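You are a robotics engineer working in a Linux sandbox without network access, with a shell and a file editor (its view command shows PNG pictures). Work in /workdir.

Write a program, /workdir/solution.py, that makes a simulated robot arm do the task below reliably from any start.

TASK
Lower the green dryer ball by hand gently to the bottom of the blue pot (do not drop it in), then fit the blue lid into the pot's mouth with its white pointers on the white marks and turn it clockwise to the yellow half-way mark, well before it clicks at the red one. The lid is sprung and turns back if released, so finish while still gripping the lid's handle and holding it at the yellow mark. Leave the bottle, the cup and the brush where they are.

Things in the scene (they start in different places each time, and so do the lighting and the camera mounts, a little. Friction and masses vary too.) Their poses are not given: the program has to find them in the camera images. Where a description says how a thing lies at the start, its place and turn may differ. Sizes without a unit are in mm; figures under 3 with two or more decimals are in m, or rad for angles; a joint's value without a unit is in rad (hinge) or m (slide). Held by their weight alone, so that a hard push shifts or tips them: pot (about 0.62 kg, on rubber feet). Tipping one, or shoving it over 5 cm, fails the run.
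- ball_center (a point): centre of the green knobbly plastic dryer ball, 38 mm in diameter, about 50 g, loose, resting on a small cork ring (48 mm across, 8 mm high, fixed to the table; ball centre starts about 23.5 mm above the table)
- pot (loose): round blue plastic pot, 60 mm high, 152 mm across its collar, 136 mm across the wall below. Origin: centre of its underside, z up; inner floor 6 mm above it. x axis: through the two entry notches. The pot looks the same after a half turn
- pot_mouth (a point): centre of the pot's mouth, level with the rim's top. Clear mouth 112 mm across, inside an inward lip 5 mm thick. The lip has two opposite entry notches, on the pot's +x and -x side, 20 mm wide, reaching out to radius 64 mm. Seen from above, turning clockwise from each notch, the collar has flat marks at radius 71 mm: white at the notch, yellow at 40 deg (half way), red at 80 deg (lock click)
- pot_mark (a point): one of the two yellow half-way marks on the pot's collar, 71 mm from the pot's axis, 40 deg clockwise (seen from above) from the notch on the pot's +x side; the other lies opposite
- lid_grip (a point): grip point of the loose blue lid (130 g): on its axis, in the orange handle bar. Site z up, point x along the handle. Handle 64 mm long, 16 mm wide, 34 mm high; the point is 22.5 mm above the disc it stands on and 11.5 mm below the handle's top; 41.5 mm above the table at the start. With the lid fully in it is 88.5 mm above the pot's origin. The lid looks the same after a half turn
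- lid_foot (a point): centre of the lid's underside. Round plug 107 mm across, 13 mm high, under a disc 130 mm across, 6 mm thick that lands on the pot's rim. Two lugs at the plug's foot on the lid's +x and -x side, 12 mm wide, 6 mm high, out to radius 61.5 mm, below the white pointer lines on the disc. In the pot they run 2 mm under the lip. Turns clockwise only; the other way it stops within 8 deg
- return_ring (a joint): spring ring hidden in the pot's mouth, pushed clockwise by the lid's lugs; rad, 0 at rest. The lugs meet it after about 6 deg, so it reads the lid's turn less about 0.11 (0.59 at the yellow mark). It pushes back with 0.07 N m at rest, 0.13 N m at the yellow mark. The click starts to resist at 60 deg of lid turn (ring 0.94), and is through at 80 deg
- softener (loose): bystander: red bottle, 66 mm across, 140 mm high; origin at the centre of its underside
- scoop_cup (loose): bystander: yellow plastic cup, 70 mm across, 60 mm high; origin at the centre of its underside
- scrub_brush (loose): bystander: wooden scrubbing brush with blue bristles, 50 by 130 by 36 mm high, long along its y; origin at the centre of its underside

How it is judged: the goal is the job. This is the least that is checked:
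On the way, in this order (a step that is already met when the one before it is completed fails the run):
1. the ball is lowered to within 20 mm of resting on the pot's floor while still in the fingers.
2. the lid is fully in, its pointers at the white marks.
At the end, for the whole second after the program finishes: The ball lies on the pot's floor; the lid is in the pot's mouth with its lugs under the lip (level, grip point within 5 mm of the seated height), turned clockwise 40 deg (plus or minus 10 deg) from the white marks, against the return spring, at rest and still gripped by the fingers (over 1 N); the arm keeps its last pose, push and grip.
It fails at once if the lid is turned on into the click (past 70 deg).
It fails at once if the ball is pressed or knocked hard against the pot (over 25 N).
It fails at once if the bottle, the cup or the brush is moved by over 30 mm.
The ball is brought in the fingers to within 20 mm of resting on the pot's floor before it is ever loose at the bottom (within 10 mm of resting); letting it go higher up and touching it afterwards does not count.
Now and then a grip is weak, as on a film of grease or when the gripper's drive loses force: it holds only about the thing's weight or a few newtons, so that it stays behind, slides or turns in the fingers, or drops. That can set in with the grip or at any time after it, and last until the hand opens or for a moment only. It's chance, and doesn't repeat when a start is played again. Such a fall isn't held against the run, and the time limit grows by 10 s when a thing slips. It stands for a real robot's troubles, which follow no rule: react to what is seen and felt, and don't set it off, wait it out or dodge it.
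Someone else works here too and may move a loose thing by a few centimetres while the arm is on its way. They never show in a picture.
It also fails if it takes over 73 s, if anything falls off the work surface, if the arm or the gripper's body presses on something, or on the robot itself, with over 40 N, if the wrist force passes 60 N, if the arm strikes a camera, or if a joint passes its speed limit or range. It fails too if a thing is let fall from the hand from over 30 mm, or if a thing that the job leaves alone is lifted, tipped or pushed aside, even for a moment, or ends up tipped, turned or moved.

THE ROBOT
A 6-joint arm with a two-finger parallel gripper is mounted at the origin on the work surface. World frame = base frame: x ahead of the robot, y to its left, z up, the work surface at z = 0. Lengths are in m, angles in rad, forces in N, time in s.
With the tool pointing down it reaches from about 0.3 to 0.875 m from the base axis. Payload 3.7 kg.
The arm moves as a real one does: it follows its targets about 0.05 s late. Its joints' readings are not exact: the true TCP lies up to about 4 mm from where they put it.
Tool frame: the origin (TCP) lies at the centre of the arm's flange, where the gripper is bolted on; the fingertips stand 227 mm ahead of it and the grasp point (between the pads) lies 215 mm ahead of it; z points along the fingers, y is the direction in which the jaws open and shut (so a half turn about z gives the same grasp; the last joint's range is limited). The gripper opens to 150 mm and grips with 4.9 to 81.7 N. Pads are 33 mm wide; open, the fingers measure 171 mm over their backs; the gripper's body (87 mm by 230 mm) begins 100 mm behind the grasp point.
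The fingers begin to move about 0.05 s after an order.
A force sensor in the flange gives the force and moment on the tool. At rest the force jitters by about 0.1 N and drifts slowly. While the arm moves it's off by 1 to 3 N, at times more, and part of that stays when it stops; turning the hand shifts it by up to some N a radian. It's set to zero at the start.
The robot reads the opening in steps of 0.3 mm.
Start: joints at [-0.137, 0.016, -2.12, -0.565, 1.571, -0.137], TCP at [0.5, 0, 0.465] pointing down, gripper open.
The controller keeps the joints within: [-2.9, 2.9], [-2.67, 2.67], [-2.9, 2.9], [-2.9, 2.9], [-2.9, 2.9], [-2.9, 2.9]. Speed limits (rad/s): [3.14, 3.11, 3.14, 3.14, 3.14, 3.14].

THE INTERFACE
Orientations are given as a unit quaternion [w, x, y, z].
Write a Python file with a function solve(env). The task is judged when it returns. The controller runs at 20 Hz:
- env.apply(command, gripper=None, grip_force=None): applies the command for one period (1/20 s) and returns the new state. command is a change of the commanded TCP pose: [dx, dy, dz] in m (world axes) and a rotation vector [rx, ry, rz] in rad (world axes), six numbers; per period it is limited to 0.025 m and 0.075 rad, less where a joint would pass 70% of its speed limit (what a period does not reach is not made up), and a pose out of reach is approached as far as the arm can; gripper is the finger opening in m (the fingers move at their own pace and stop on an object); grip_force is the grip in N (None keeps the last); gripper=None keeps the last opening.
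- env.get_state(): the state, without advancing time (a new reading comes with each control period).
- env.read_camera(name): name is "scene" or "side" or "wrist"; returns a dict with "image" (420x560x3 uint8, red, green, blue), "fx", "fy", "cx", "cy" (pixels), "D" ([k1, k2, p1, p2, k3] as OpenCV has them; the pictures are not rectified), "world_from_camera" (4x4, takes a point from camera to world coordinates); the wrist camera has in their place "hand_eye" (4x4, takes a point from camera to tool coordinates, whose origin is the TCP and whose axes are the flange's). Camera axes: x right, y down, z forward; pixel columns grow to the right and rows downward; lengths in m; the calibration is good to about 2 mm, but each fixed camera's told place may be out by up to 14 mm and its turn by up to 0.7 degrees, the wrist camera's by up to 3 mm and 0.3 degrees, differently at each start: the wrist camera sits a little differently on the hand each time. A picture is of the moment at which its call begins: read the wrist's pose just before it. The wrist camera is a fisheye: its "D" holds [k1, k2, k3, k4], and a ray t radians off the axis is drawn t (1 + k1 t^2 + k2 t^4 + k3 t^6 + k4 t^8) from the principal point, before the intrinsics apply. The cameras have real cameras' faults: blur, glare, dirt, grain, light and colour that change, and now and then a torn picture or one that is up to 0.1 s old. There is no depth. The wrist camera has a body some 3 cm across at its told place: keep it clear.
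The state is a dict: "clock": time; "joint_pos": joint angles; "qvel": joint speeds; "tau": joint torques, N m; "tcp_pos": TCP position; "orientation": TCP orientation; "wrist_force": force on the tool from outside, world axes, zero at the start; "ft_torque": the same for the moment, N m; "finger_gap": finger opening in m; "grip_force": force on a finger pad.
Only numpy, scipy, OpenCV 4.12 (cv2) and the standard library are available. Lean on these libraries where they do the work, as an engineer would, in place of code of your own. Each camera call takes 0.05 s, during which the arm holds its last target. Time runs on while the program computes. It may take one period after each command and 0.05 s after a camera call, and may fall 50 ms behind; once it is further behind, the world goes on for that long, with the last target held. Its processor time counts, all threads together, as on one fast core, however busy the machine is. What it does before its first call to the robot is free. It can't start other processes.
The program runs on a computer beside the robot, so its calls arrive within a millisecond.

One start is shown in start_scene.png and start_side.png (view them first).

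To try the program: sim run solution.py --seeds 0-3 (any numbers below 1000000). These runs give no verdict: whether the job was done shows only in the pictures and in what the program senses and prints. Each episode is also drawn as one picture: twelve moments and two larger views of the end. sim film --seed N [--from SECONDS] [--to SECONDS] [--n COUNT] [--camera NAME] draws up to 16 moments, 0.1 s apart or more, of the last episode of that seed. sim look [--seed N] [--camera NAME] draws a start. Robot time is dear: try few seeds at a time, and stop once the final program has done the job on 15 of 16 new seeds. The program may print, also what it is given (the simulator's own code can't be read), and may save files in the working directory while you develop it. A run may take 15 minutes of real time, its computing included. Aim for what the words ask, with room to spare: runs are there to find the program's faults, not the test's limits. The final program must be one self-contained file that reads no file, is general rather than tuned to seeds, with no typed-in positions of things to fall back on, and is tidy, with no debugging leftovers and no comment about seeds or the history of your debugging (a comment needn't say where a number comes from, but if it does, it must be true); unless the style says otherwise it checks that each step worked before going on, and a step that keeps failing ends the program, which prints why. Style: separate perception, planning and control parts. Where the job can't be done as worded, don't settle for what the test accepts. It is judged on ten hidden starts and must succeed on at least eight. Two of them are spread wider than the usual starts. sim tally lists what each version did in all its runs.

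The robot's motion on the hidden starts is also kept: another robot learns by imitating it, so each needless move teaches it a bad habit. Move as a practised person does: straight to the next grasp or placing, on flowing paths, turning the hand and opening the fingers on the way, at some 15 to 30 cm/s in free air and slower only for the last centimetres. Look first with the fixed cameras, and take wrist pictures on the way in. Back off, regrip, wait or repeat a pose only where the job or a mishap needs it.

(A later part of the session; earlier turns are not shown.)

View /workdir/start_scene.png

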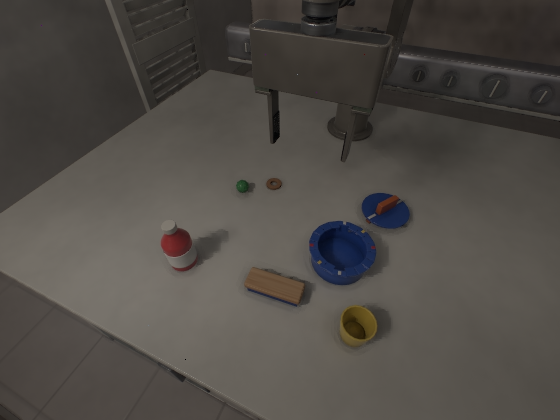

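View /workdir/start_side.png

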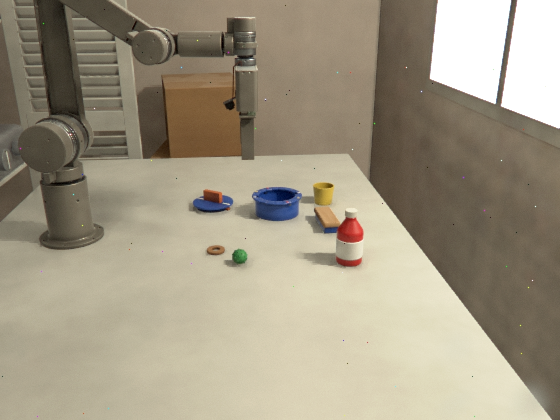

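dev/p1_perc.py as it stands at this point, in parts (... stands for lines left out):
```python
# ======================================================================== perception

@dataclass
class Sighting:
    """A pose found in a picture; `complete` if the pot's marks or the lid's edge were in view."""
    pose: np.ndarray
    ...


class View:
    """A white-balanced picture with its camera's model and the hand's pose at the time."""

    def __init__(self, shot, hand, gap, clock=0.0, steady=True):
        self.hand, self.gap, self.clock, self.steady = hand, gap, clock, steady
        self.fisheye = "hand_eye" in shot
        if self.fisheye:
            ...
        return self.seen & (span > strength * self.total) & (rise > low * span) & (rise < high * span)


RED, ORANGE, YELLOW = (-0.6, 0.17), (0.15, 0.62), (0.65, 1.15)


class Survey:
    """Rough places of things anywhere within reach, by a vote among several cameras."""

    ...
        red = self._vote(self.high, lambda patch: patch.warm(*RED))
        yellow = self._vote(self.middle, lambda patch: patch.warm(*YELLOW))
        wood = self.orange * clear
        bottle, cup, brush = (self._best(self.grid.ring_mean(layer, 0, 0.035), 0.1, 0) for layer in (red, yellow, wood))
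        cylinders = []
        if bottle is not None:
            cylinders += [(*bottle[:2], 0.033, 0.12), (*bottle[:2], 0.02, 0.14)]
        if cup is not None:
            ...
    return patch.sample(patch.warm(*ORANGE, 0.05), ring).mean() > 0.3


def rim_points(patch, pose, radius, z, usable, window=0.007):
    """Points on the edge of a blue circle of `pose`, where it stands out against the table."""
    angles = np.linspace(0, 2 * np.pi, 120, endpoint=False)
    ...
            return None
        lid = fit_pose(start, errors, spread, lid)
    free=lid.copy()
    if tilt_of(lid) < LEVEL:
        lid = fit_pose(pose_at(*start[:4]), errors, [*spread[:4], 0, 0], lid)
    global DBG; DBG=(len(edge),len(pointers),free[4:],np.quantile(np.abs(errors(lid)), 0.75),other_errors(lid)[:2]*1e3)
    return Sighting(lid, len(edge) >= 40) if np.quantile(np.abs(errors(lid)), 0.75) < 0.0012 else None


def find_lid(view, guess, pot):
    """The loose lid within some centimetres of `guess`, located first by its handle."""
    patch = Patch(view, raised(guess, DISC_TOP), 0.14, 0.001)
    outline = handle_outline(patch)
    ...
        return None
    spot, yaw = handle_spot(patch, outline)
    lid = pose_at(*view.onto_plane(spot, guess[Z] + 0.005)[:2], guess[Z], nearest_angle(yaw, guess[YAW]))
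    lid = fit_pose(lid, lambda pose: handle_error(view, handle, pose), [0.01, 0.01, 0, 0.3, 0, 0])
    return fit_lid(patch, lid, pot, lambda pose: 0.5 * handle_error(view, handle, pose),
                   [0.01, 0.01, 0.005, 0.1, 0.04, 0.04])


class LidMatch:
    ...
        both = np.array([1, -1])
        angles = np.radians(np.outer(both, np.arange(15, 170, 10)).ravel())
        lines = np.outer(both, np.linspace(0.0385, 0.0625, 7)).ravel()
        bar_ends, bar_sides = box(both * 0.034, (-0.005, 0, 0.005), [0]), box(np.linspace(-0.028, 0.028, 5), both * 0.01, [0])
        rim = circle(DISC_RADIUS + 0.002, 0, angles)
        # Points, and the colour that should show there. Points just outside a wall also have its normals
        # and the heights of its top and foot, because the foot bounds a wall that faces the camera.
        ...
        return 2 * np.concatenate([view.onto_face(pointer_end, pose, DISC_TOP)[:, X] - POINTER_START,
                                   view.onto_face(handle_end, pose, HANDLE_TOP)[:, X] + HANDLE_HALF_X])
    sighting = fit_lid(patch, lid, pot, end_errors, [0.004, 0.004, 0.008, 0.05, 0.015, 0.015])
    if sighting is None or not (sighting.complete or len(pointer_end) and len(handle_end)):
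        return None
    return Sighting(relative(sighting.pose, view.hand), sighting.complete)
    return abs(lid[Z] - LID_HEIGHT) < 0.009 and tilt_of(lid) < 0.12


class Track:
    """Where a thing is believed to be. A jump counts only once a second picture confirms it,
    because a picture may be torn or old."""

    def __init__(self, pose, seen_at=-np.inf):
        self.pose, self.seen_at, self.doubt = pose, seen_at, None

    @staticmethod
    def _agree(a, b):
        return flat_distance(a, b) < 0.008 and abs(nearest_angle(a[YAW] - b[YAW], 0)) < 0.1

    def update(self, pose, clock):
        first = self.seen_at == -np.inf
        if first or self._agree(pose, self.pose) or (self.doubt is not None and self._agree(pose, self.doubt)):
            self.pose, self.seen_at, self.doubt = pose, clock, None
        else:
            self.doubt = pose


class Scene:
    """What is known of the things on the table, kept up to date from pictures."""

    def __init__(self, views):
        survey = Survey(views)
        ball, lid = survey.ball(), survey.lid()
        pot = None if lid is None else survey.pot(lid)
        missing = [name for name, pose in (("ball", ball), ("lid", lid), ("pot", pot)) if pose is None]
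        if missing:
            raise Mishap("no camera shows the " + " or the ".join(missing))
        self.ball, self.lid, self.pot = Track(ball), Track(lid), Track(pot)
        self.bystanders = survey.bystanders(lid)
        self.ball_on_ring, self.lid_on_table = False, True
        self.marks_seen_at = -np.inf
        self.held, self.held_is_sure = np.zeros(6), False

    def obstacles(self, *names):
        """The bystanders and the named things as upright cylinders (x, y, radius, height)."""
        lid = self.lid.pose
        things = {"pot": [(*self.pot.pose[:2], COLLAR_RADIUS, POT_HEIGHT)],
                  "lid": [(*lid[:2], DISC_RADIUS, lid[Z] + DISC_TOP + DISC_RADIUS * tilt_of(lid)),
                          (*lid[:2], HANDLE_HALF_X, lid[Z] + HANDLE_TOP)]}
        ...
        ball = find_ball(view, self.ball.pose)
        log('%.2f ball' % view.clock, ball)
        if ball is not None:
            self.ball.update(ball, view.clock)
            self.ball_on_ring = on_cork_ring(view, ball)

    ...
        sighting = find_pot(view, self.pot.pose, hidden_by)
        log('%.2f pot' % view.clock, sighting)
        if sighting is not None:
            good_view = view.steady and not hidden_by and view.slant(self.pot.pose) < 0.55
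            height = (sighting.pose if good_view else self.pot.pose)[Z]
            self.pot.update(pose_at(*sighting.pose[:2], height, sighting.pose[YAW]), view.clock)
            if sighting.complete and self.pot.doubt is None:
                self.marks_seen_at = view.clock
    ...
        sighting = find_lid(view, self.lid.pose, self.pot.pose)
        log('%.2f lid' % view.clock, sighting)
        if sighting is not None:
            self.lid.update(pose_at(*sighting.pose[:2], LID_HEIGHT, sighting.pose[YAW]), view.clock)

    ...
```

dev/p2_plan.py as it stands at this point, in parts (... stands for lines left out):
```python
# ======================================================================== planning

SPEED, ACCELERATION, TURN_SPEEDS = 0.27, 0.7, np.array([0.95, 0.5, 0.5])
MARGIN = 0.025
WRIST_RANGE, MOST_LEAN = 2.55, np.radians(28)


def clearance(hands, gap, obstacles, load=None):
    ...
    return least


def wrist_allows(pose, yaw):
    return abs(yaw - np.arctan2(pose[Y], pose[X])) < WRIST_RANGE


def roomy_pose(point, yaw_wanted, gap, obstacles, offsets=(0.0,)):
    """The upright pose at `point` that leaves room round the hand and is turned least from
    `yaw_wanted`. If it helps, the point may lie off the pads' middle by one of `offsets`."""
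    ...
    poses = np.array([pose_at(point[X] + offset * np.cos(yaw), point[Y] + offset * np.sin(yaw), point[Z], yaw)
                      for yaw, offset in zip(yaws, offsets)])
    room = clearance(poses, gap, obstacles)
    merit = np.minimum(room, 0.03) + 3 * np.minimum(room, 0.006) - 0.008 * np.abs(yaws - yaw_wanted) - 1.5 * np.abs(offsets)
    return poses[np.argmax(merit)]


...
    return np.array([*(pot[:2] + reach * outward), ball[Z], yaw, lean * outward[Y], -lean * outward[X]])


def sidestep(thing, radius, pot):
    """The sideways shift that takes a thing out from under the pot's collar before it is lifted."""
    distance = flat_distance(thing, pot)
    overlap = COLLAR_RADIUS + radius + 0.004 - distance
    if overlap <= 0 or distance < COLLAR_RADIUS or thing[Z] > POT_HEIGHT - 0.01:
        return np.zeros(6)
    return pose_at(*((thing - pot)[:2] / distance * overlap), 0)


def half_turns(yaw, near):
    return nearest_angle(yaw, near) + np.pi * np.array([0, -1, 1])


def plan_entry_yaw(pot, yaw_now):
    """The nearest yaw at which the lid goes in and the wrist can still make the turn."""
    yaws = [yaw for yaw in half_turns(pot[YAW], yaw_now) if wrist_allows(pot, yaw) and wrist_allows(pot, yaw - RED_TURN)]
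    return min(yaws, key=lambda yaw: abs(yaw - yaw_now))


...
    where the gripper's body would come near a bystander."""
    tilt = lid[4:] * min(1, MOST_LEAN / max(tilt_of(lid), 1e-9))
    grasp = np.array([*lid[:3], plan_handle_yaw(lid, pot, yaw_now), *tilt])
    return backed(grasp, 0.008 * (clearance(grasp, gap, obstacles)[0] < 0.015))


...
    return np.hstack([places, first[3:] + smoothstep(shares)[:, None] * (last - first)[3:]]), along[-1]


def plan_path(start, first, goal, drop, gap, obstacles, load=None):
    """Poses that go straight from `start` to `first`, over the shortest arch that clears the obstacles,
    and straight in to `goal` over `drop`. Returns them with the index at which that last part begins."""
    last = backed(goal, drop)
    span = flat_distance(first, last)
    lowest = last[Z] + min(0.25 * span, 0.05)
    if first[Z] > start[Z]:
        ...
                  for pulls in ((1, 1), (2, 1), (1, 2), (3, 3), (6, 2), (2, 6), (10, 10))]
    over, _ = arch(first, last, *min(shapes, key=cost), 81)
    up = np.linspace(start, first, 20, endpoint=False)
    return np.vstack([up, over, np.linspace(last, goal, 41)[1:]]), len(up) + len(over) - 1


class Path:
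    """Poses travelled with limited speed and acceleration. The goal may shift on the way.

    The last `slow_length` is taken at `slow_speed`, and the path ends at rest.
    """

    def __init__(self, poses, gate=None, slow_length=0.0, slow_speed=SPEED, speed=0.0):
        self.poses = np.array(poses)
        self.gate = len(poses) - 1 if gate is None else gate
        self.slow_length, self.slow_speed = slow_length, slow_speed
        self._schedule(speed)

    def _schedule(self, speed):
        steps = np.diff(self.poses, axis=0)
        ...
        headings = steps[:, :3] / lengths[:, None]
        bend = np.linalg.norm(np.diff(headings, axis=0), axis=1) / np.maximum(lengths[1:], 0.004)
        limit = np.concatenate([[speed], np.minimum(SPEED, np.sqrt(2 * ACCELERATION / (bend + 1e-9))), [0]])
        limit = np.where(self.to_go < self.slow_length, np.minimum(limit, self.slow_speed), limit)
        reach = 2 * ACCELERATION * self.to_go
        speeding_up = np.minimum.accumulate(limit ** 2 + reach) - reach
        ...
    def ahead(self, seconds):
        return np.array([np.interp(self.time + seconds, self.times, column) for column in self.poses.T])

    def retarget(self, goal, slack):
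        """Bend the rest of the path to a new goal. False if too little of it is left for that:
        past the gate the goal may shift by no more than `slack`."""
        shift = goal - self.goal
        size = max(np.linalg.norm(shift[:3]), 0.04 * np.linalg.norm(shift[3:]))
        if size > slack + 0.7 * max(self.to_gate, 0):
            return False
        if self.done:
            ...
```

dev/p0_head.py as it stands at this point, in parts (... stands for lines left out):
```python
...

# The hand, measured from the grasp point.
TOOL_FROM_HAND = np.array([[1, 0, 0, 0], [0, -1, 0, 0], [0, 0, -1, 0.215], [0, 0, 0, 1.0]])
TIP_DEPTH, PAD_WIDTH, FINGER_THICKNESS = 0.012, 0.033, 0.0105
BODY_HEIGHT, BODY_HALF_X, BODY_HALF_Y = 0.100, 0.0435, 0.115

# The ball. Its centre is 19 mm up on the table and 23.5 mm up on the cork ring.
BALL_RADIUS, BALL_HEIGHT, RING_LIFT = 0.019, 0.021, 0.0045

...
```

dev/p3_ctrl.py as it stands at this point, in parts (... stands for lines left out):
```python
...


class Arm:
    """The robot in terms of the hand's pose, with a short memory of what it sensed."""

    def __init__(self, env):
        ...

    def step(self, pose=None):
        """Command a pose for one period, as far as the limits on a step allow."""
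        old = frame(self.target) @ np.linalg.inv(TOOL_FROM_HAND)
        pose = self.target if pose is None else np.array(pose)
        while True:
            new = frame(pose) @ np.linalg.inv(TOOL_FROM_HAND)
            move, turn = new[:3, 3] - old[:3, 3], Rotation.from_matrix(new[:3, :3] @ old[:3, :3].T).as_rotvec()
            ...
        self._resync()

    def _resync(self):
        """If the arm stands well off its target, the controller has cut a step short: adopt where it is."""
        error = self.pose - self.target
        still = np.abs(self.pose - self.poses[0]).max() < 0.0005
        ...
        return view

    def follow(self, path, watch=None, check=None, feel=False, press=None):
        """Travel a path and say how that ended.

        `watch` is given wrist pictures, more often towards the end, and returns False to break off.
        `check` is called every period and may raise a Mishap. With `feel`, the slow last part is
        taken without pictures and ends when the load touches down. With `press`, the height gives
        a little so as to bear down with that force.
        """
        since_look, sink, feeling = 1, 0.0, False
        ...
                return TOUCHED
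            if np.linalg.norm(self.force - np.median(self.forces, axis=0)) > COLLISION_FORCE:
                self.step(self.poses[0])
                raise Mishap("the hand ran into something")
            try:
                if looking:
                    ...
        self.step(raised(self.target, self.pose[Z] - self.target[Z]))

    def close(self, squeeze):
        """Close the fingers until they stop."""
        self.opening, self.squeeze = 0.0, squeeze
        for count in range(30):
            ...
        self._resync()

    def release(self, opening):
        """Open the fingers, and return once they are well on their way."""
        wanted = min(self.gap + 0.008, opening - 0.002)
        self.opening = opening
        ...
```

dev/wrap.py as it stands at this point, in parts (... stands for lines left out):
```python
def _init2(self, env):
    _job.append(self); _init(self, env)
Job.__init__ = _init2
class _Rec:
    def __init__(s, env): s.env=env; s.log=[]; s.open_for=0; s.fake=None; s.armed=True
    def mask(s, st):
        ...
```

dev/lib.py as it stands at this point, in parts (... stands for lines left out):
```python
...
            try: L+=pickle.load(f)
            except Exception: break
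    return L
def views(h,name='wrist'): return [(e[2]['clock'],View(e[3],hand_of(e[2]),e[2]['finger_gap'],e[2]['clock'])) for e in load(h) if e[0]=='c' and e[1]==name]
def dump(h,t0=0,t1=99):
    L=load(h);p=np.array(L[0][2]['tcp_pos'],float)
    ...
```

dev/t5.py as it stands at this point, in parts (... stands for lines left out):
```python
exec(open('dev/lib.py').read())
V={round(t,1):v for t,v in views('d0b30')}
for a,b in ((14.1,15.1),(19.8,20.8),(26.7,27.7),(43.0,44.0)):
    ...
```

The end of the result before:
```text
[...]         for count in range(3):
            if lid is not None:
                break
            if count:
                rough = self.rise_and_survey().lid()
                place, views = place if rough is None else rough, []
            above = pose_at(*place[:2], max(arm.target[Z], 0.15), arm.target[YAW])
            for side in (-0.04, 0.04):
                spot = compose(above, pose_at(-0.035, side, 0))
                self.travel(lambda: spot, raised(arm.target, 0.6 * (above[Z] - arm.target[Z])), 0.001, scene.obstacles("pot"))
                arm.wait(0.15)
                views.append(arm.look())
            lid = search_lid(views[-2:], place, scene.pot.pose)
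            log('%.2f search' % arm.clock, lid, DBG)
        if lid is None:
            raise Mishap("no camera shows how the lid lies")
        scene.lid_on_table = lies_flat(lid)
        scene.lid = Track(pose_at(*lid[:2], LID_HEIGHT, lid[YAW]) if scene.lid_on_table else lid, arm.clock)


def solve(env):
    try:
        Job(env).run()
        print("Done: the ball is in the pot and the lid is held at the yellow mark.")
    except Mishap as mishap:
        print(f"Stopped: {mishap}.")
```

```bash
cd /workdir; python3 - <<'E'
import re
exec(open('dev/ed.py').read())
p=open(P).read()
p=''.join(l for l in p.splitlines(True) if 'log(' not in l and 'DBG' not in l and 'free=lid' not in l)
open(P,'w').write(p)
sub(P,[("clock=0.0, steady=True):\n        self.hand, self.gap, self.clock, self.steady = hand, gap, clock, steady","clock, drift):\n        self.hand, self.gap, self.clock, self.drift = hand, gap, clock, drift"),
('''    """A white-balanced picture with its camera's model and the hand's pose at the time."""''','''    """A white-balanced picture with its camera's model and the hand's pose at the time.
    `drift` is how far off things appear if the picture is an old one."""'''),
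("def rim_points(patch, pose, radius, z, usable, window=0.007):","def rim_points(patch, pose, radius, z, usable, window):"),
("    if tilt_of(lid) < LEVEL:\n        lid = fit_pose(pose_at","    if 0 < tilt_of(lid) < LEVEL:\n        lid = fit_pose(pose_at"),
('''    """The loose lid within some centimetres of `guess`, located first by its handle."""''','''    """The lid lying level within some centimetres of `guess`, located first by its handle."""'''),
('''pose),
                   [0.01, 0.01, 0.005, 0.1, 0.04, 0.04])''','''pose), [0.01, 0.01, 0.005, 0.1, 0, 0])'''),
("    lid = fit_pose(lid, lambda pose: handle_error(view, handle, pose), [0.01, 0.01, 0, 0.3, 0, 0])\n    return fit_lid(patch, lid, pot, lambda pose: 0.5 * handle_error(view, handle, pose),",
 "\n    def outline_errors(pose):\n        return 0.5 * handle_error(view, handle, pose)\n    lid = fit_pose(lid, outline_errors, [0.01, 0.01, 0, 0.3, 0, 0])\n    return fit_lid(patch, lid, pot, outline_errors,"),
("        bar_ends, bar_sides = box(both * 0.034, (-0.005, 0, 0.005), [0]), box(np.linspace(-0.028, 0.028, 5), both * 0.01, [0])\n",
 "        bar_ends = box(both * 0.034, (-0.005, 0, 0.005), [0])\n        bar_sides = box(np.linspace(-0.028, 0.028, 5), both * 0.01, [0])\n"),
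("        bottle, cup, brush = (self._best(self.grid.ring_mean(layer, 0, 0.035), 0.1, 0) for layer in (red, yellow, wood))\n",
 "        bottle, cup, brush = (self._best(self.grid.ring_mean(layer, 0, 0.035), 0.1, 0)\n                              for layer in (red, yellow, wood))\n"),
("RED, ORANGE, YELLOW = (-0.6, 0.17), (0.15, 0.62), (0.65, 1.15)\n\n\n",""),
("@dataclass\nclass Sighting","RED, ORANGE, YELLOW = (-0.6, 0.17), (0.15, 0.62), (0.65, 1.15)  # Hue ranges for Patch.warm.\n\n\n@dataclass\nclass Sighting"),
("    if sighting is None or not (sighting.complete or len(pointer_end) and len(handle_end)):","    if sighting is None or not (sighting.complete or (len(pointer_end) and len(handle_end))):"),
])
between(P,'class Track:','class Scene:','''class Track:
    """Where a thing is believed to be. A picture may be torn or old, so a jump that this could
    explain, or a sudden turn, counts only once a second picture confirms it."""

    def __init__(self, pose, seen=False):
        self.pose, self.seen, self.doubt = pose, seen, None

    @staticmethod
    def _differ(a, b):
        return flat_distance(a, b), abs(nearest_angle(a[YAW] - b[YAW], 0))

    def update(self, pose, view):
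        shift, turn = self._differ(pose, self.pose)
        plain = turn < 0.1 and not 0.008 < shift < 0.008 + 1.3 * view.drift
        confirmed = self.doubt is not None and np.all(np.less(self._differ(pose, self.doubt), (0.008, 0.1)))
        if plain or confirmed or not self.seen:
            self.pose, self.seen, self.doubt = pose, True, None
        else:
            self.doubt = pose


''')
between(P,'class Scene:','    def obstacles(','''class Scene:
    """What is known of the things on the table, kept up to date from pictures."""

    def __init__(self, views):
        survey = Survey(views)
        ball, lid = survey.ball(), survey.lid()
        if ball is None or lid is None:
            raise Mishap(f"no camera shows the {'ball' if ball is None else 'lid'}")
        pot = survey.pot(lid)
        if pot is None:
            raise Mishap("no camera shows the pot")
        self.ball, self.lid, self.pot = Track(ball), Track(lid), Track(pot)
        self.bystanders = survey.bystanders(lid)
        self.ball_on_ring, self.lid_on_table = False, True
        self.marks_seen_at = -np.inf
        self.held, self.held_is_sure = np.zeros(6), False  # The lid's pose in the hand.
        self.see_pot(views[-1])
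        self.see_lid(views[-1])

''')
sub(P,[("self.ball.update(ball, view.clock)","self.ball.update(ball, view)"),("sighting.pose[YAW]), view.clock)","sighting.pose[YAW]), view)"),("view.steady and","view.drift < 0.003 and")])

sub(L,[("    merit = np.minimum(room, 0.03) + 3 * np.minimum(room, 0.006) - 0.008 * np.abs(yaws - yaw_wanted) - 1.5 * np.abs(offsets)\n    return poses[np.argmax(merit)]",
"    merit = np.minimum(room, 0.03) + 3 * np.minimum(room, 0.006)\n    return poses[np.argmax(merit - 0.008 * np.abs(yaws - yaw_wanted) - 1.5 * np.abs(offsets))]"),
("0.008 * (clearance(grasp, gap, obstacles)[0] < 0.015))","np.clip(0.018 - clearance(grasp, gap, obstacles)[0], 0, 0.008))"),
("    yaws = [yaw for yaw in half_turns(pot[YAW], yaw_now) if wrist_allows(pot, yaw) and wrist_allows(pot, yaw - RED_TURN)]",
 "    yaws = [yaw for yaw in half_turns(pot[YAW], yaw_now)\n            if wrist_allows(pot, yaw) and wrist_allows(pot, yaw - RED_TURN)]"),
("def half_turns(yaw, near):\n    return nearest_angle(yaw, near) + np.pi * np.array([0, -1, 1])\n\n\n",""),
("def roomy_pose(","def half_turns(yaw, near):\n    return nearest_angle(yaw, near) + np.pi * np.array([0, -1, 1])\n\n\ndef roomy_pose("),
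("SPEED, ACCELERATION, TURN_SPEEDS = 0.27, 0.7, np.array([0.95, 0.5, 0.5])\nMARGIN = 0.025\nWRIST_RANGE, MOST_LEAN = 2.55, np.radians(28)\n",
'''SPEED, ACCELERATION = 0.27, 0.7
TURN_SPEEDS = np.array([0.95, 0.5, 0.5])  # Yaw and the two tilts.
MARGIN = 0.025  # Room kept from everything on the way.
REACH, WRIST_RANGE, MOST_LEAN = (0.27, 0.875), 2.55, np.radians(28)


@dataclass(frozen=True)
class Approach:
    """How a path ends: straight in over `drop`, the last `slow_length` at `slow_speed`. On the straight
    part the goal may still shift by `slack`. With `feel`, the slow part stops at a touch."""
    drop: float
    slow_length: float = 0.012
    slow_speed: float = 0.08
    slack: float = 0.006
    feel: bool = False


def creep(speed, feel=False):
    """The approach for a short move that is slow all the way."""
    return Approach(0.0, np.inf, speed, feel=feel)
'''),
("def wrist_allows(","def in_reach(pose):\n    return REACH[0] < np.hypot(pose[X], pose[Y]) < REACH[1]\n\n\ndef wrist_allows("),
('''    """Poses travelled with limited speed and acceleration. The goal may shift on the way.

    The last `slow_length` is taken at `slow_speed`, and the path ends at rest.
    """

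    def __init__(self, poses, gate=None, slow_length=0.0, slow_speed=SPEED, speed=0.0):
        self.poses = np.array(poses)
        self.gate = len(poses) - 1 if gate is None else gate
        self.slow_length, self.slow_speed = slow_length, slow_speed
        self._schedule(speed)
''','''    """Poses travelled from rest to rest with limited speed and acceleration. The goal may shift on
    the way. `gate` is the index of the pose at which the straight last part begins."""

    def __init__(self, poses, approach, gate=None):
        self.poses, self.approach = np.array(poses), approach
        self.gate = len(poses) - 1 if gate is None else gate
        self._schedule(0.0)
'''),
("np.where(self.to_go < self.slow_length, np.minimum(limit, self.slow_speed), limit)","np.where(self.to_go < self.approach.slow_length, np.minimum(limit, self.approach.slow_speed), limit)"),
('''    def retarget(self, goal, slack):
        """Bend the rest of the path to a new goal. False if too little of it is left for that:
        past the gate the goal may shift by no more than `slack`."""''','''    def retarget(self, goal):
        """Bend the rest of the path to a new goal. False if too little of it is left for that."""'''),
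("if size > slack +","if size > self.approach.slack +"),
('''def plan_path(start, first, goal, drop, gap, obstacles, load=None):
    """Poses that go straight from `start` to `first`, over the shortest arch that clears the obstacles,
    and straight in to `goal` over `drop`. Returns them with the index at which that last part begins."""
    last = backed(goal, drop)
''','''def plan_path(start, first, goal, approach, gap, obstacles, load):
    """The path straight from `start` to `first`, over the shortest arch that clears the obstacles,
    and straight in to `goal`."""
    drop = approach.drop
    if np.array_equal(start, first) and flat_distance(start, goal) < approach.slack:
        drop = np.clip(start[Z] - goal[Z], 0.001, drop)
    last = backed(goal, drop)
'''),
("return np.vstack([up, over, np.linspace(last, goal, 41)[1:]]), len(up) + len(over) - 1","return Path(np.vstack([up, over, np.linspace(last, goal, 41)[1:]]), approach, len(up) + len(over) - 1)"),
("def sidestep(thing, radius, pot):\n    \"\"\"The sideways shift that takes a thing out from under the pot's collar before it is lifted.\"\"\"","def lift_off(hand, thing, radius, pot):\n    \"\"\"The first pose when lifting a thing: up, and sideways if it lies under the pot's collar.\"\"\""),
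("        return np.zeros(6)\n    return pose_at(*((thing - pot)[:2] / distance * overlap), 0)","        overlap = 0.0\n    return hand + pose_at(*((thing - pot)[:2] * overlap / max(distance, 1e-6)), 0.014)"),
])
sub(H,[("TIP_DEPTH, PAD","TIP_DEPTH, PAD"),("# The ball. Its centre is 19 mm up on the table and 23.5 mm up on the cork ring.","# The ball. Its centre is 19 mm up on the table and 23.5 mm up on the cork ring; BALL_HEIGHT lies between.")])
E
cat > dev/p3_ctrl.py <<'E'
# ======================================================================== control

ARRIVED, TOUCHED, DIVERTED = "arrived", "touched", "diverted"
TOUCH_FORCE, COLLISION_FORCE = 4.0, 16.0
PRESS_GAIN, PRESS_TRAVEL = 3e-5, 0.003  # In m per N and period, and in m.


class Arm:
    """The robot in terms of the hand's pose, with a short memory of what it sensed."""

    def __init__(self, env):
        self.env = env
        self.poses, self.forces = deque(maxlen=3), deque(maxlen=8)
        self._note(env.get_state())
        self.target, self.opening, self.squeeze = self.pose.copy(), self.gap, None
        self.free_force = 0.0  # The upward force read just before the last touch-down.

    def _note(self, state):
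        tool = np.eye(4)
        tool[:3, :3] = Rotation.from_quat(state["orientation"], scalar_first=True).as_matrix()
        tool[:3, 3] = state["tcp_pos"]
        self.pose = pose_of(tool @ TOOL_FROM_HAND, self.poses[-1][YAW] if self.poses else 0.0)
        self.clock, self.gap, self.grip = state["clock"], state["finger_gap"], state["grip_force"]
        self.force = np.array(state["wrist_force"])
        self.poses.append(self.pose)
        self.forces.append(self.force)

    @property
    def bearing(self):
        """The force with which the hand bears down."""
        return self.force[Z] - self.free_force

    def step(self, pose):
        """Command a pose for one period, as far as the limits on a step and on joint speed allow."""
        old = frame(self.target) @ HAND_FROM_TOOL
        while True:
            new = frame(pose) @ HAND_FROM_TOOL
            move, turn = new[:3, 3] - old[:3, 3], Rotation.from_matrix(new[:3, :3] @ old[:3, :3].T).as_rotvec()
            joint_step = np.linalg.norm(move) / min(np.linalg.norm(new[:2, 3]), 0.45) + np.linalg.norm(turn)
            excess = max(np.linalg.norm(move) / 0.024, np.linalg.norm(turn) / 0.073, joint_step / 0.1)
            if excess <= 1:
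                break
            pose = self.target + (pose - self.target) / (1.01 * excess)
        self.target = pose
        self._note(self.env.apply(np.concatenate([move, turn]), gripper=self.opening, grip_force=self.squeeze))

    def wait(self, seconds):
        for _ in range(round(seconds / PERIOD)):
            self.step(self.target)
        self._resync()

    def _resync(self):
        """If the arm stands well off its target, the controller has cut a step short: adopt where it is."""
        error = self.pose - self.target
        still = np.abs(self.pose - self.poses[0]).max() < 0.0005
        if still and (np.linalg.norm(error[:3]) > 0.005 or np.linalg.norm(error[3:]) > 0.02):
            self.target = self.pose.copy()

    def look(self, camera="wrist"):
        state = self.env.get_state()
        if state["clock"] > self.clock:
            self._note(state)
        lately = self.pose - self.poses[0]
        drift = np.linalg.norm(lately[:3]) + 0.15 * np.linalg.norm(lately[3:])
        view = View(self.env.read_camera(camera), self.pose, self.gap, self.clock, drift)
        self._note(self.env.get_state())
        return view

    def look_around(self):
        return [self.look(camera) for camera in ("scene", "side", "wrist")]

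    def follow(self, path, watch=None, check=None, press=0.0):
        """Travel a path and say how that ended.

        `watch` is given wrist pictures, more often towards the end, and returns False to break off.
        `check` is called every period and may raise a Mishap. With `press`, the height gives a little
        so as to bear down with that force.
        """
        since_look, sink, feeling = 1, 0.0, False
        while not path.done:
            if path.approach.feel and not feeling and path.remaining < path.approach.slow_length:
                feeling, self.free_force = True, np.median([force[Z] for force in self.forces][-3:])
            if press:
                sink = np.clip(sink + PRESS_GAIN * (press - self.bearing), -PRESS_TRAVEL, PRESS_TRAVEL)
            since_look += 1
            looking = (watch is not None and not feeling and path.remaining > 0.006
                       and since_look >= np.interp(path.remaining, [0.08, 0.25], [3, 6]))
            # The arm holds its target during a picture, so half of that period's travel is sent ahead.
            self.step(raised(path.ahead(1.5 * PERIOD if looking else PERIOD), -sink))
            path.time += PERIOD
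            if feeling and self.bearing > TOUCH_FORCE:
                self.step(raised(self.target, self.pose[Z] - self.target[Z]))
                return TOUCHED
            if np.linalg.norm(self.force - np.median(self.forces, axis=0)) > COLLISION_FORCE:
                self.step(self.poses[0])
                raise Mishap("the hand ran into something")
            try:
                if check:
                    check()
                if looking:
                    since_look = 0
                    path.time += PERIOD
                    if not watch(self.look()):
                        self._brake(path)
                        return DIVERTED
            except Mishap:
                self._brake(path)
                raise
        return ARRIVED

    def _brake(self, path):
        for share in (0.6, 0.3, 0.1):
            path.time += share * PERIOD
            self.step(path.ahead(0))

    def move(self, goal, approach=creep(SPEED), check=None):
        """Go to a pose in a straight line."""
        return self.follow(Path(np.linspace(self.target, goal, 41), approach), check=check)

    def travel(self, first, goal, approach, obstacles, load=None, watch=None, check=None):
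        """Go by way of `first` and an arch to `goal()`, which may change with each picture `watch` is given."""
        for _ in range(4):
            path = plan_path(self.target, first, goal(), approach, max(self.opening, 0.04), obstacles, load)

            def steer(view):
                watch(view)
                return path.retarget(goal())
            outcome = self.follow(path, steer if watch else None, check)
            if outcome != DIVERTED:
                return outcome
            first = raised(self.target, max(goal()[Z] + approach.drop - self.target[Z], 0))
        raise Mishap("the goal keeps shifting")

    def close(self, squeeze):
        """Close the fingers until they stop."""
        self.opening, self.squeeze = 0.0, squeeze
        for count in range(30):
            before = self.gap
            self.step(self.target)
            if self.grip > 0.8 * squeeze or (count > 2 and before - self.gap < 0.0002):
                break
        self._resync()

    def release(self, opening):
        """Open the fingers, and return once they are well on their way."""
        wanted = min(self.gap + 0.008, opening - 0.002)
        self.opening = opening
        for _ in range(20):
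            if self.gap > wanted:
                break
            self.step(self.target)

    def grip_is_weak(self):
        return self.grip < 0.4 * self.squeeze


E
cat > dev/p4_job.py <<'E'
# ======================================================================== the job

TRIES, TIME_ALLOWED = 7, 70.0


def attempt(arm, name, act, recover):
    """Do a step. After a mishap recover and try again; give up if it keeps failing."""
    for count in range(TRIES):
        try:
            if count:
                recover()
            return act()
        except Mishap as mishap:
            print(f"{arm.clock:.1f} s: {mishap}")
            if count == TRIES - 1 or arm.clock > TIME_ALLOWED:
                raise Mishap(f"could not {name}: {mishap}") from None


class Step:
    """What the two steps of the job have in common."""

    def __init__(self, arm, scene):
        self.arm, self.scene = arm, scene

    def way_out(self):
        """The first pose on the empty hand's way: clear of the pot if it is inside, else where it is."""
        hand = self.arm.target
        rise = POT_HEIGHT + TIP_DEPTH + 0.01 - hand[Z]
        return backed(hand, rise) if rise > 0 and self.scene.in_pot(hand) else hand

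    def rise_and_survey(self):
        """Lift the hand out of the cameras' way and look over the whole table."""
        arm = self.arm
        above = pose_at(*arm.target[:2], max(arm.target[Z], 0.19), arm.target[YAW])
        if arm.target[Z] < above[Z]:
            arm.travel(self.way_out(), lambda: above, Approach(0.001), [])
        return Survey(arm.look_around())


class BallStep(Step):
    """Take the ball and set it down on the pot's floor."""

    OPENING, NARROW_OPENING, SQUEEZE, GAPS = 0.068, 0.054, 7.0, (0.035, 0.046)
    LOAD = (BALL_RADIUS, BALL_HEIGHT + 0.002)

    def run(self):
        inside = self.scene.in_pot(self.scene.ball.pose)
        self.take(inside)
        self.lower(inside)

    def holding(self):
        return self.arm.opening == 0 and self.GAPS[0] < self.arm.gap < self.GAPS[1]

    def check_grip(self):
        if not self.holding():
            raise Mishap("the ball slipped out of the fingers")

    def see_neighbours(self, view):
        """Keep track of the pot, and of the lid if it is still to be seen or may be in the way."""
        scene = self.scene
        scene.see_pot(view)
        if not scene.lid.seen or flat_distance(scene.lid.pose, scene.ball.pose) < 0.17:
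            scene.see_lid(view)

    def take(self, inside):
        arm, scene = self.arm, self.scene
        if not in_reach(scene.ball.pose):
            raise Mishap("the ball is out of reach")
        arm.opening = self.NARROW_OPENING if inside else self.OPENING
        yaw = arm.target[YAW]

        def grasp():
            nonlocal yaw
            point = raised(scene.ball.pose, 0.0045 if scene.ball_on_ring else 0.0015)
            if inside:
                pose = plan_grasp_in_pot(point, scene.pot.pose, yaw)
            else:
                pose = roomy_pose(point, yaw, self.OPENING, scene.obstacles("lid", "pot"), np.linspace(-0.01, 0.01, 5))
            yaw = pose[YAW]
            return pose

        def watch(view):
            scene.see_ball(view)
            self.see_neighbours(view)
        by_pot = flat_distance(scene.ball.pose, scene.pot.pose) < 0.13
        arm.travel(self.way_out(), grasp, Approach(0.06 if by_pot else 0.04), scene.obstacles("lid", "pot"),
                   watch=watch)
        arm.close(self.SQUEEZE)
        if not self.holding():
            raise Mishap("the fingers missed the ball")

    def lower(self, inside):
        """Carry the ball in, turning the hand for the lid on the way, and let go once it rests on the
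        floor. A ball that had fallen in is lifted clear of the floor and lowered properly."""
        arm, scene = self.arm, self.scene
        if inside:
            resting, yaw = arm.pose[Z] + 0.003, arm.target[YAW]
        else:
            resting = arm.pose[Z] + POT_FLOOR - RING_LIFT * scene.ball_on_ring
            yaw = plan_handle_yaw(scene.lid.pose, scene.pot.pose, arm.target[YAW])
        yaw = roomy_pose(pose_at(*scene.pot.pose[:2], resting), yaw, self.NARROW_OPENING, scene.bystanders)[YAW]

        def spot():
            return pose_at(*scene.pot.pose[:2], resting - (0.005 if inside else 0.0015), yaw)
        if inside:
            arm.travel(raised((arm.target + spot()) / 2, 0.01), spot, Approach(0.035, 0.014, 0.03, feel=True),
                       scene.bystanders, self.LOAD, check=self.check_grip)
        else:
            arm.travel(lift_off(arm.target, scene.ball.pose, BALL_RADIUS, scene.pot.pose), spot,
                       Approach(0.066, 0.01, 0.03, 0.012, feel=True), scene.obstacles("lid", "pot"), self.LOAD,
                       self.see_neighbours, self.check_grip)
        arm.wait(0.1)
        self.check_grip()
        if arm.pose[Z] > resting + 0.015:
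            raise Mishap("the ball was stopped above the pot's floor")
        arm.release(self.NARROW_OPENING)
        scene.see_pot(arm.look())

    def recover(self):
        """Find the ball again, at rest. If it is still in the fingers, first put it back."""
        arm, scene = self.arm, self.scene
        arm.wait(0.1)
        if self.holding():
            home = pose_at(*scene.ball.pose[:3], arm.target[YAW])
            arm.travel(raised(arm.target, 0.015), lambda: home, Approach(0.04, 0.015, 0.03, feel=True),
                       scene.obstacles("lid", "pot"), self.LOAD, check=self.check_grip)
        arm.release(self.NARROW_OPENING if scene.in_pot(arm.pose) else self.OPENING)
        guess, before, misses = arm.pose, None, 0
        for _ in range(30):
            arm.wait(0.2)
            view = arm.look()
            scene.see_pot(view)
            height = POT_FLOOR + BALL_RADIUS if scene.in_pot(guess) else BALL_HEIGHT
            ball = find_ball(view, pose_at(*guess[:2], height))
            misses = misses + 1 if ball is None else 0
            if misses == 1:
                continue
            if misses:
                ball = self.rise_and_survey().ball()
            if ball is None:
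                self.look_from_aside()
            elif before is not None and flat_distance(ball, before) < (0.006 if misses else 0.002):
                ball[Z] = POT_FLOOR + BALL_RADIUS if scene.in_pot(ball) else BALL_HEIGHT
                scene.ball, scene.ball_on_ring = Track(ball), False
                return
            else:
                guess = before = ball
            if misses > 6:
                break
        raise Mishap("no camera shows the ball at rest")

    def look_from_aside(self):
        """Swing round the pot, behind whose wall or under whose lip the ball may be hidden."""
        arm, pot = self.arm, self.scene.pot.pose
        side = 1 if arm.target[Y] < pot[Y] else -1
        arm.move(pose_at(pot[X] - 0.05, pot[Y] + 0.09 * side, arm.target[Z], 0))


class LidStep(Step):
    """Take the lid, fit it at the white marks and turn it to the yellow one."""

    OPENING, SQUEEZE, GAPS, PRESS = 0.056, 40.0, (0.012, 0.019), 10.0
    HOVER = PLUG_HEIGHT + 0.005
    TO_HOVER = Approach(0.012, 0.012, 0.05, 0.008)

    def __init__(self, arm, scene):
        super().__init__(arm, scene)
        self.home = scene.lid.pose  # Where the lid last lay on the table.
        self.taken = scene.held  # Its pose in the hand when it was gripped.

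    def run(self):
        self.take()
        if not self.seated():
            self.carry()
        self.insert()
        self.turn()

    def seat(self):
        """The pose of the lid when fully in at the white marks, turned least from the hand."""
        pot = self.scene.pot.pose
        return pose_at(*pot[:2], pot[Z] + LID_SEATED, plan_entry_yaw(pot, self.arm.target[YAW]))

    def hand_for(self, lid):
        return compose(lid, relative(np.zeros(6), self.scene.held))

    def hover(self):
        return self.hand_for(raised(self.seat(), self.HOVER))

    def lid(self):
        return compose(self.arm.pose, self.scene.held)

    def load(self):
        return DISC_RADIUS, LID_HEIGHT - self.scene.held[Z]

    def angle(self):
        """How far the held lid is turned clockwise from the white marks."""
        return nearest_angle(self.scene.pot.pose[YAW] - self.lid()[YAW], YELLOW_TURN)

    def seated(self):
        lid, seat = self.lid(), self.seat()
        return flat_distance(lid, seat) < 0.006 and lid[Z] < seat[Z] + 0.005 and tilt_of(lid) < 0.07

    def has_slid(self):
        change = self.scene.held - self.taken
        return np.linalg.norm(change[:3]) > 0.004 or tilt_of(change) > LEVEL

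    def check_grip(self):
        if self.arm.gap < self.GAPS[0]:
            raise Mishap("the lid slipped out of the fingers")
        if self.arm.gap > self.GAPS[1]:
            raise Mishap("the lid turned in the fingers")

    def see_both(self, view):
        self.scene.see_held_lid(view)
        self.scene.see_pot(view, [disc_solid(compose(view.hand, self.scene.held))])

    def take(self):
        arm, scene = self.arm, self.scene
        if not in_reach(scene.lid.pose):
            raise Mishap("the lid is out of reach")
        arm.opening = self.OPENING
        # The jaws centre the handle, so a sideways offset seen in an earlier grip is the camera's own.
        camera_offset = np.clip(scene.held[Y], -0.004, 0.004)

        def grasp():
            pose = plan_lid_grasp(scene.lid.pose, scene.pot.pose, arm.target[YAW], self.OPENING, scene.bystanders)
            return compose(pose, pose_at(0, -camera_offset, 0))

        def watch(view):
            scene.see_pot(view)
            scene.see_lid(view)
        obstacles = scene.obstacles("lid", "pot")
        if scene.lid_on_table:
            arm.travel(self.way_out(), grasp, Approach(0.035), obstacles, watch=watch)
            self.home = scene.lid.pose
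        elif arm.travel(self.way_out(), grasp, Approach(0.035, 0.035, 0.03, feel=True), obstacles) == TOUCHED:
            arm.move(backed(arm.target, 0.006), creep(0.08))
        arm.close(self.SQUEEZE)
        lid = relative(scene.lid.pose, arm.target)
        scene.held, scene.held_is_sure = np.array([lid[X], camera_offset, lid[Z], 0, 0, lid[5]]), False
        if not self.GAPS[0] < arm.gap < self.GAPS[1]:
            raise Mishap("the fingers missed the lid's handle")
        scene.see_held_lid(arm.look())
        self.taken = scene.held
        if arm.grip_is_weak():
            raise Mishap("the grip on the lid is weak")

    def carry(self):
        """Bring the lid over the pot. A grip that gives way early is renewed where the lid lay."""
        arm, scene = self.arm, self.scene

        def watch(view):
            self.see_both(view)
            early = scene.lid_on_table and flat_distance(arm.pose, self.home) < 0.05
            if early and (self.has_slid() or arm.grip_is_weak()):
                raise Mishap("the lid is sliding in the fingers")
        arm.travel(lift_off(arm.target, scene.lid.pose, DISC_RADIUS, scene.pot.pose), self.hover, self.TO_HOVER,
                   scene.obstacles("pot"), self.load(), watch, self.check_grip)

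    def insert(self):
        """Lower the lid until it lands. If that is on the lip, lift it and try again, then a little to each side."""
        arm = self.arm
        for nudge in ((0, 0), (0, 0), (0.002, 0), (-0.002, 0), (0, 0.002), (0, -0.002)):
            self.line_up()
            if self.seated():
                aim = raised(arm.target, self.seat()[Z] - self.lid()[Z])
            else:
                aim = self.hand_for(compose(self.seat(), pose_at(*nudge, 0)))
            arm.move(raised(aim, -0.007), creep(0.022, feel=True), self.check_grip)
            self.scene.see_held_lid(arm.look())
            if self.seated():
                if self.has_slid() or arm.grip_is_weak():
                    raise Mishap("the lid is in, but the grip on it has given way")
                return
            print(f"{arm.clock:.1f} s: the lid caught on the pot's lip")
            arm.move(raised(arm.target, self.hover()[Z] - arm.target[Z]), creep(0.08), self.check_grip)
        raise Mishap("the lid does not go in")

    def line_up(self):
        """Hold the lid just above the mouth until a picture shows it lined up, or already in."""
        arm, scene = self.arm, self.scene
        peeked = False
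        for count in range(7):
            if self.seated():
                return
            view = arm.look()
            self.see_both(view)
            self.check_grip()
            sure = scene.held_is_sure and view.clock - scene.marks_seen_at < 0.3 and scene.pot.doubt is None
            error = self.hover() - arm.target
            if not sure and not peeked and (count >= 2 or not scene.held_is_sure):
                self.peek()
                peeked = True
            elif not self.seated() and (np.hypot(error[X], error[Y]) > 0.0012 or abs(error[YAW]) > 0.02):
                arm.move(self.hover(), creep(0.1), self.check_grip)
            elif sure:
                return

    def peek(self):
        """Draw the lid back until the wrist camera sees both the pot and the lid's edge, then return."""
        arm, scene = self.arm, self.scene
        print(f"{arm.clock:.1f} s: drawing back for a better look at the lid and the pot")
        spots = [compose(pose_at(*self.hover()[:4]), pose_at(-0.08, side, 0.03)) for side in (-0.09, 0.09)]
        spot = spots[int(np.argmax(clearance(spots, 0.04, scene.bystanders, self.load())))]
        arm.travel(raised(arm.target, 0.015), lambda: spot, Approach(0.001), scene.obstacles("pot"), self.load(),
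                   check=self.check_grip)
        for _ in range(2):
            arm.wait(0.1)
            self.see_both(arm.look())
        arm.travel(arm.target, self.hover, self.TO_HOVER, scene.obstacles("pot"), self.load(), self.see_both,
                   self.check_grip)

    def turn_by(self, angle, check=None, press=0.0):
        """Turn the held lid clockwise about its own axis, which lies midway between the jaws."""
        arm, held = self.arm, self.scene.held
        axis = pose_at(*compose(arm.target, pose_at(held[X], 0, held[Z]))[:4])
        hand = relative(arm.target, axis)
        poses = [compose(axis - pose_at(0, 0, 0, part), hand) for part in np.linspace(0, angle, 41)]
        arm.follow(Path(poses, creep(0.2)), check=check, press=press)

    def turn(self):
        """Turn to the yellow mark, pressing down so that the pot's feet hold against the spring.
        If the pot creeps round all the same, make up for it."""
        arm, scene = self.arm, self.scene
        for _ in range(3):
            self.turn_by(YELLOW_TURN - self.angle(), self.check_grip, self.PRESS)
            arm.wait(0.15)
            turned_at = arm.clock
            for _ in range(4):
                self.see_both(arm.look())
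                if scene.marks_seen_at >= turned_at:
                    break
            miss = abs(self.angle() - YELLOW_TURN)
            if not np.radians(3) < miss < np.radians(25):
                break
        self.check_grip()
        if arm.grip_is_weak() or arm.bearing < 0.25 * self.PRESS:
            raise Mishap("the grip on the lid gave way during the turn")
        if miss > np.radians(5):
            raise Mishap("the lid does not turn to the yellow mark")
        if not self.seated():
            raise Mishap("the lid is not down in the pot's mouth")

    def recover(self):
        """Let go of the lid where it can rest, and find it again."""
        arm, scene = self.arm, self.scene
        place = scene.lid.pose
        if arm.opening == 0:
            arm.wait(0.2)
            holding = arm.gap > self.GAPS[0]
            if holding:
                scene.see_held_lid(arm.look())
            place = self.lid()
            if holding and self.seated():
                if self.angle() > 0.05:
                    self.turn_by(-self.angle())
                arm.release(self.OPENING)
                scene.lid, scene.lid_on_table = Track(self.seat(), True), False
                return
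            if holding and np.linalg.norm((place - scene.lid.pose)[:3]) > 0.008:
                place = self.put_back()
        arm.release(self.OPENING)
        self.find_again(place)

    def put_back(self):
        arm = self.arm
        place = pose_at(*self.home[:2], LID_HEIGHT, arm.target[YAW])
        first = raised(arm.target, 0.015) if flat_distance(place, arm.target) > 0.05 else arm.target
        arm.travel(first, lambda: self.hand_for(raised(place, -0.004)), Approach(0.02, 0.025, 0.03, feel=True),
                   self.scene.obstacles("pot"), self.load(), check=self.check_grip)
        return place

    def find_again(self, place):
        """One picture does for a lid that lies flat on the table. Otherwise it takes two viewpoints."""
        arm, scene = self.arm, self.scene
        arm.wait(0.2)
        flat = find_lid(arm.look(), pose_at(*place[:2], LID_HEIGHT, place[YAW]), scene.pot.pose)
        if flat is not None and flat.complete and lies_flat(flat.pose):
            lid = flat.pose
        else:
            lid = self.search(place)
        if lid is None:
            rough = self.rise_and_survey().lid()
            lid = None if rough is None else self.search(rough)
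        if lid is None:
            raise Mishap("no camera shows how the lid lies")
        scene.lid_on_table = lies_flat(lid)
        scene.lid = Track(pose_at(*lid[:2], LID_HEIGHT, lid[YAW]) if scene.lid_on_table else lid, True)

    def search(self, place):
        arm, scene = self.arm, self.scene
        above = pose_at(*place[:2], max(arm.target[Z], 0.17), arm.target[YAW])
        views = []
        for side in (-0.04, 0.04):
            spot = compose(above, pose_at(-0.035, side, 0))
            first = raised(arm.target, max(0.6 * (above[Z] - arm.target[Z]), 0))
            arm.travel(first, lambda: spot, Approach(0.001), scene.obstacles("pot"))
            arm.wait(0.15)
            views.append(arm.look())
        return search_lid(views, place, scene.pot.pose)


def solve(env):
    arm = Arm(env)
    try:
        scene = attempt(arm, "find the things", lambda: Scene(arm.look_around()), lambda: arm.wait(0.2))
        ball = BallStep(arm, scene)
        attempt(arm, "lower the ball into the pot", ball.run, ball.recover)
        lid = LidStep(arm, scene)
        attempt(arm, "fit and turn the lid", lid.run, lid.recover)
    except Mishap as mishap:
        print(f"Stopped: {mishap}.")
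        return
    print(f"Done at {arm.clock:.1f} s: the ball is in the pot; the lid is held {np.degrees(lid.angle()):.1f} degrees "
          f"from the white marks, gripped with {arm.grip:.0f} N and pressed down with {arm.bearing:.0f} N.")
E
python3 - <<'E'
exec(open('/workdir/dev/ed.py').read())
sub(H,[("TIP_DEPTH, PAD_WIDTH, FINGER","HAND_FROM_TOOL = np.linalg.inv(TOOL_FROM_HAND)\nTIP_DEPTH, PAD_WIDTH, FINGER")])
sub(P,[("np.linalg.inv(TOOL_FROM_HAND)","HAND_FROM_TOOL")])
# the class Path must precede plan_path only at call time; keep the order: Path, then arch and plan_path
p=open(L).read(); i=p.index('def arch('); j=p.index('class Path:')
open(L,'w').write(p[:i]+p[j:]+p[i:j])
W='/workdir/dev/wrap.py'
between(W,"_job = []","class _Rec","""class _J: pass
_job=[_J()]
def _tap(cls,name,fn):
    f=getattr(cls,name) if cls else globals()[name]
    def g(*a,**k):
        r=f(*a,**k); fn(r,*a); return r
    setattr(cls,name,g) if cls else globals().__setitem__(name,g)
def _l(tag,*a): print('%.2f'%_job[0].arm.clock,tag,*[str(x).replace('Sighting(pose=array(','').replace('complete=','') for x in a])
_tap(Arm,'__init__',lambda r,s,*a:setattr(_job[0],'arm',s))
_tap(Scene,'__init__',lambda r,s,*a:(setattr(_job[0],'scene',s),_l('bystanders',np.round(s.bystanders,3).tolist())))
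for _n in ('ball','pot','lid','held_lid'): _tap(None,'find_'+_n,lambda r,*a,_n=_n:_l('see '+_n,r))
_tap(None,'search_lid',lambda r,*a:_l('search',r))
_tap(Arm,'close',lambda r,s,*a:_l('closed',s.gap,round(s.grip,1),s.pose,_job[0].scene.ball_on_ring))
_tap(Arm,'follow',lambda r,s,*a:_l(r,s.pose,round(s.bearing,1)) if r!=ARRIVED else 0)
_tap(LidStep,'insert',lambda r,s:_l('inserted',s.lid(),s.seat()))
_tap(LidStep,'turn_by',lambda r,s,*a:_l('turned',np.degrees(s.angle()).round(1),s.scene.pot.pose))
""")
sub('/workdir/dev/lib.py',[("e[2]['clock'])) for","e[2]['clock'],0)) for")])
E
sh dev/build.sh; awk 'length>120{print FILENAME": "FNR}' dev/p?_*.py; cat > dev/t8.py <<'E'
exec(open('dev/lib.py').read())
for h in ('015fa','dbdb9','b56a2','b4339','9f16c'):
    V=[views(h,n)[0][1] for n in ('scene','side','wrist')]; t0=time.process_time(); S=Scene(V); print(h,S.lid.pose,round(time.process_time()-t0,3))
    o=[]
    for t,v in views(h):
        if v.gap>.05 and v.slant(S.lid.pose)<.9 and t<(8 if h!='9f16c' else 18):
            t0=time.process_time(); s=find_lid(v,S.lid.pose,S.pot.pose); o.append((round(t,1),None if s is None else s.pose[:4].round(4).tolist(),round(time.process_time()-t0,3)))
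    print(*o[-7:],sep='\n')
E
python3 dev/t8.py
```

```text
015fa [ 0.503   0.2477  0.0415 -1.1079  0.      0.    ] 0.058
(0.8, [0.5032, 0.25, 0.0345, -1.0943], 0.017)
(6.0, None, 0.002)
(6.3, None, 0.002)
(6.6, [0.4979, 0.2494, 0.0338, -1.0906], 0.02)
(6.8, [0.4992, 0.2454, 0.039, -1.1071], 0.016)
(7.0, [0.499, 0.2457, 0.0399, -1.1116], 0.015)
(7.2, [0.499, 0.2457, 0.0399, -1.1105], 0.016)
dbdb9 [ 0.5957  0.1595  0.0415 -0.3379  0.      0.    ] 0.049
(1.2, [0.5961, 0.1649, 0.037, -0.3444], 0.017)
(6.1, [0.5951, 0.1634, 0.0402, -0.3298], 0.019)
(6.5, [0.5948, 0.1602, 0.0414, -0.3217], 0.016)
(6.8, [0.5947, 0.159, 0.042, -0.3199], 0.016)
(7.0, [0.594, 0.1594, 0.0418, -0.3326], 0.015)
(7.2, [0.594, 0.159, 0.043, -0.3377], 0.016)
(7.4, [0.594, 0.1589, 0.0431, -0.3391], 0.02)
b56a2 [ 0.6098 -0.2578  0.0415 -0.1221  0.      0.    ] 0.05
(0.8, [0.6107, -0.2593, 0.0394, -0.116], 0.017)
(5.0, [0.6089, -0.2583, 0.0414, -0.1324], 0.019)
(5.4, [0.6093, -0.2568, 0.0421, -0.1395], 0.015)
(5.7, [0.609, -0.2565, 0.042, -0.135], 0.015)
(6.0, [0.6089, -0.2565, 0.0417, -0.1283], 0.017)
(6.3, [0.6089, -0.2562, 0.0422, -0.1254], 0.014)
(6.5, [0.6091, -0.2561, 0.0424, -0.1197], 0.015)
b4339 [ 0.4634 -0.2556  0.0415 -0.3833  0.      0.    ] 0.052
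(5.2, [0.4638, -0.2573, 0.0349, -0.3903], 0.018)
(5.6, [0.4642, -0.2537, 0.0369, -0.391], 0.015)
(6.0, [0.4643, -0.2526, 0.0378, -0.3992], 0.016)
(6.3, [0.4641, -0.2522, 0.0377, -0.4102], 0.018)
(6.5, [0.4638, -0.2517, 0.0377, -0.3996], 0.017)
(6.7, [0.4637, -0.2518, 0.0386, -0.3802], 0.015)
(6.9, [0.4638, -0.2519, 0.0384, -0.3799], 0.016)
9f16c [ 0.564  -0.3636  0.0415  1.1958  0.      0.    ] 0.053
(0.5, [0.564, -0.3623, 0.0388, 1.191], 0.018)
(0.8, [0.5643, -0.366, 0.0359, 1.1893], 0.017)
(16.7, None, 0.002)
(17.0, None, 0.002)
(17.3, [0.5654, -0.3592, 0.0414, 1.2032], 0.015)
(17.5, [0.5657, -0.3588, 0.042, 1.2069], 0.014)
(17.7, [0.566, -0.3585, 0.0426, 1.2103], 0.015)
```

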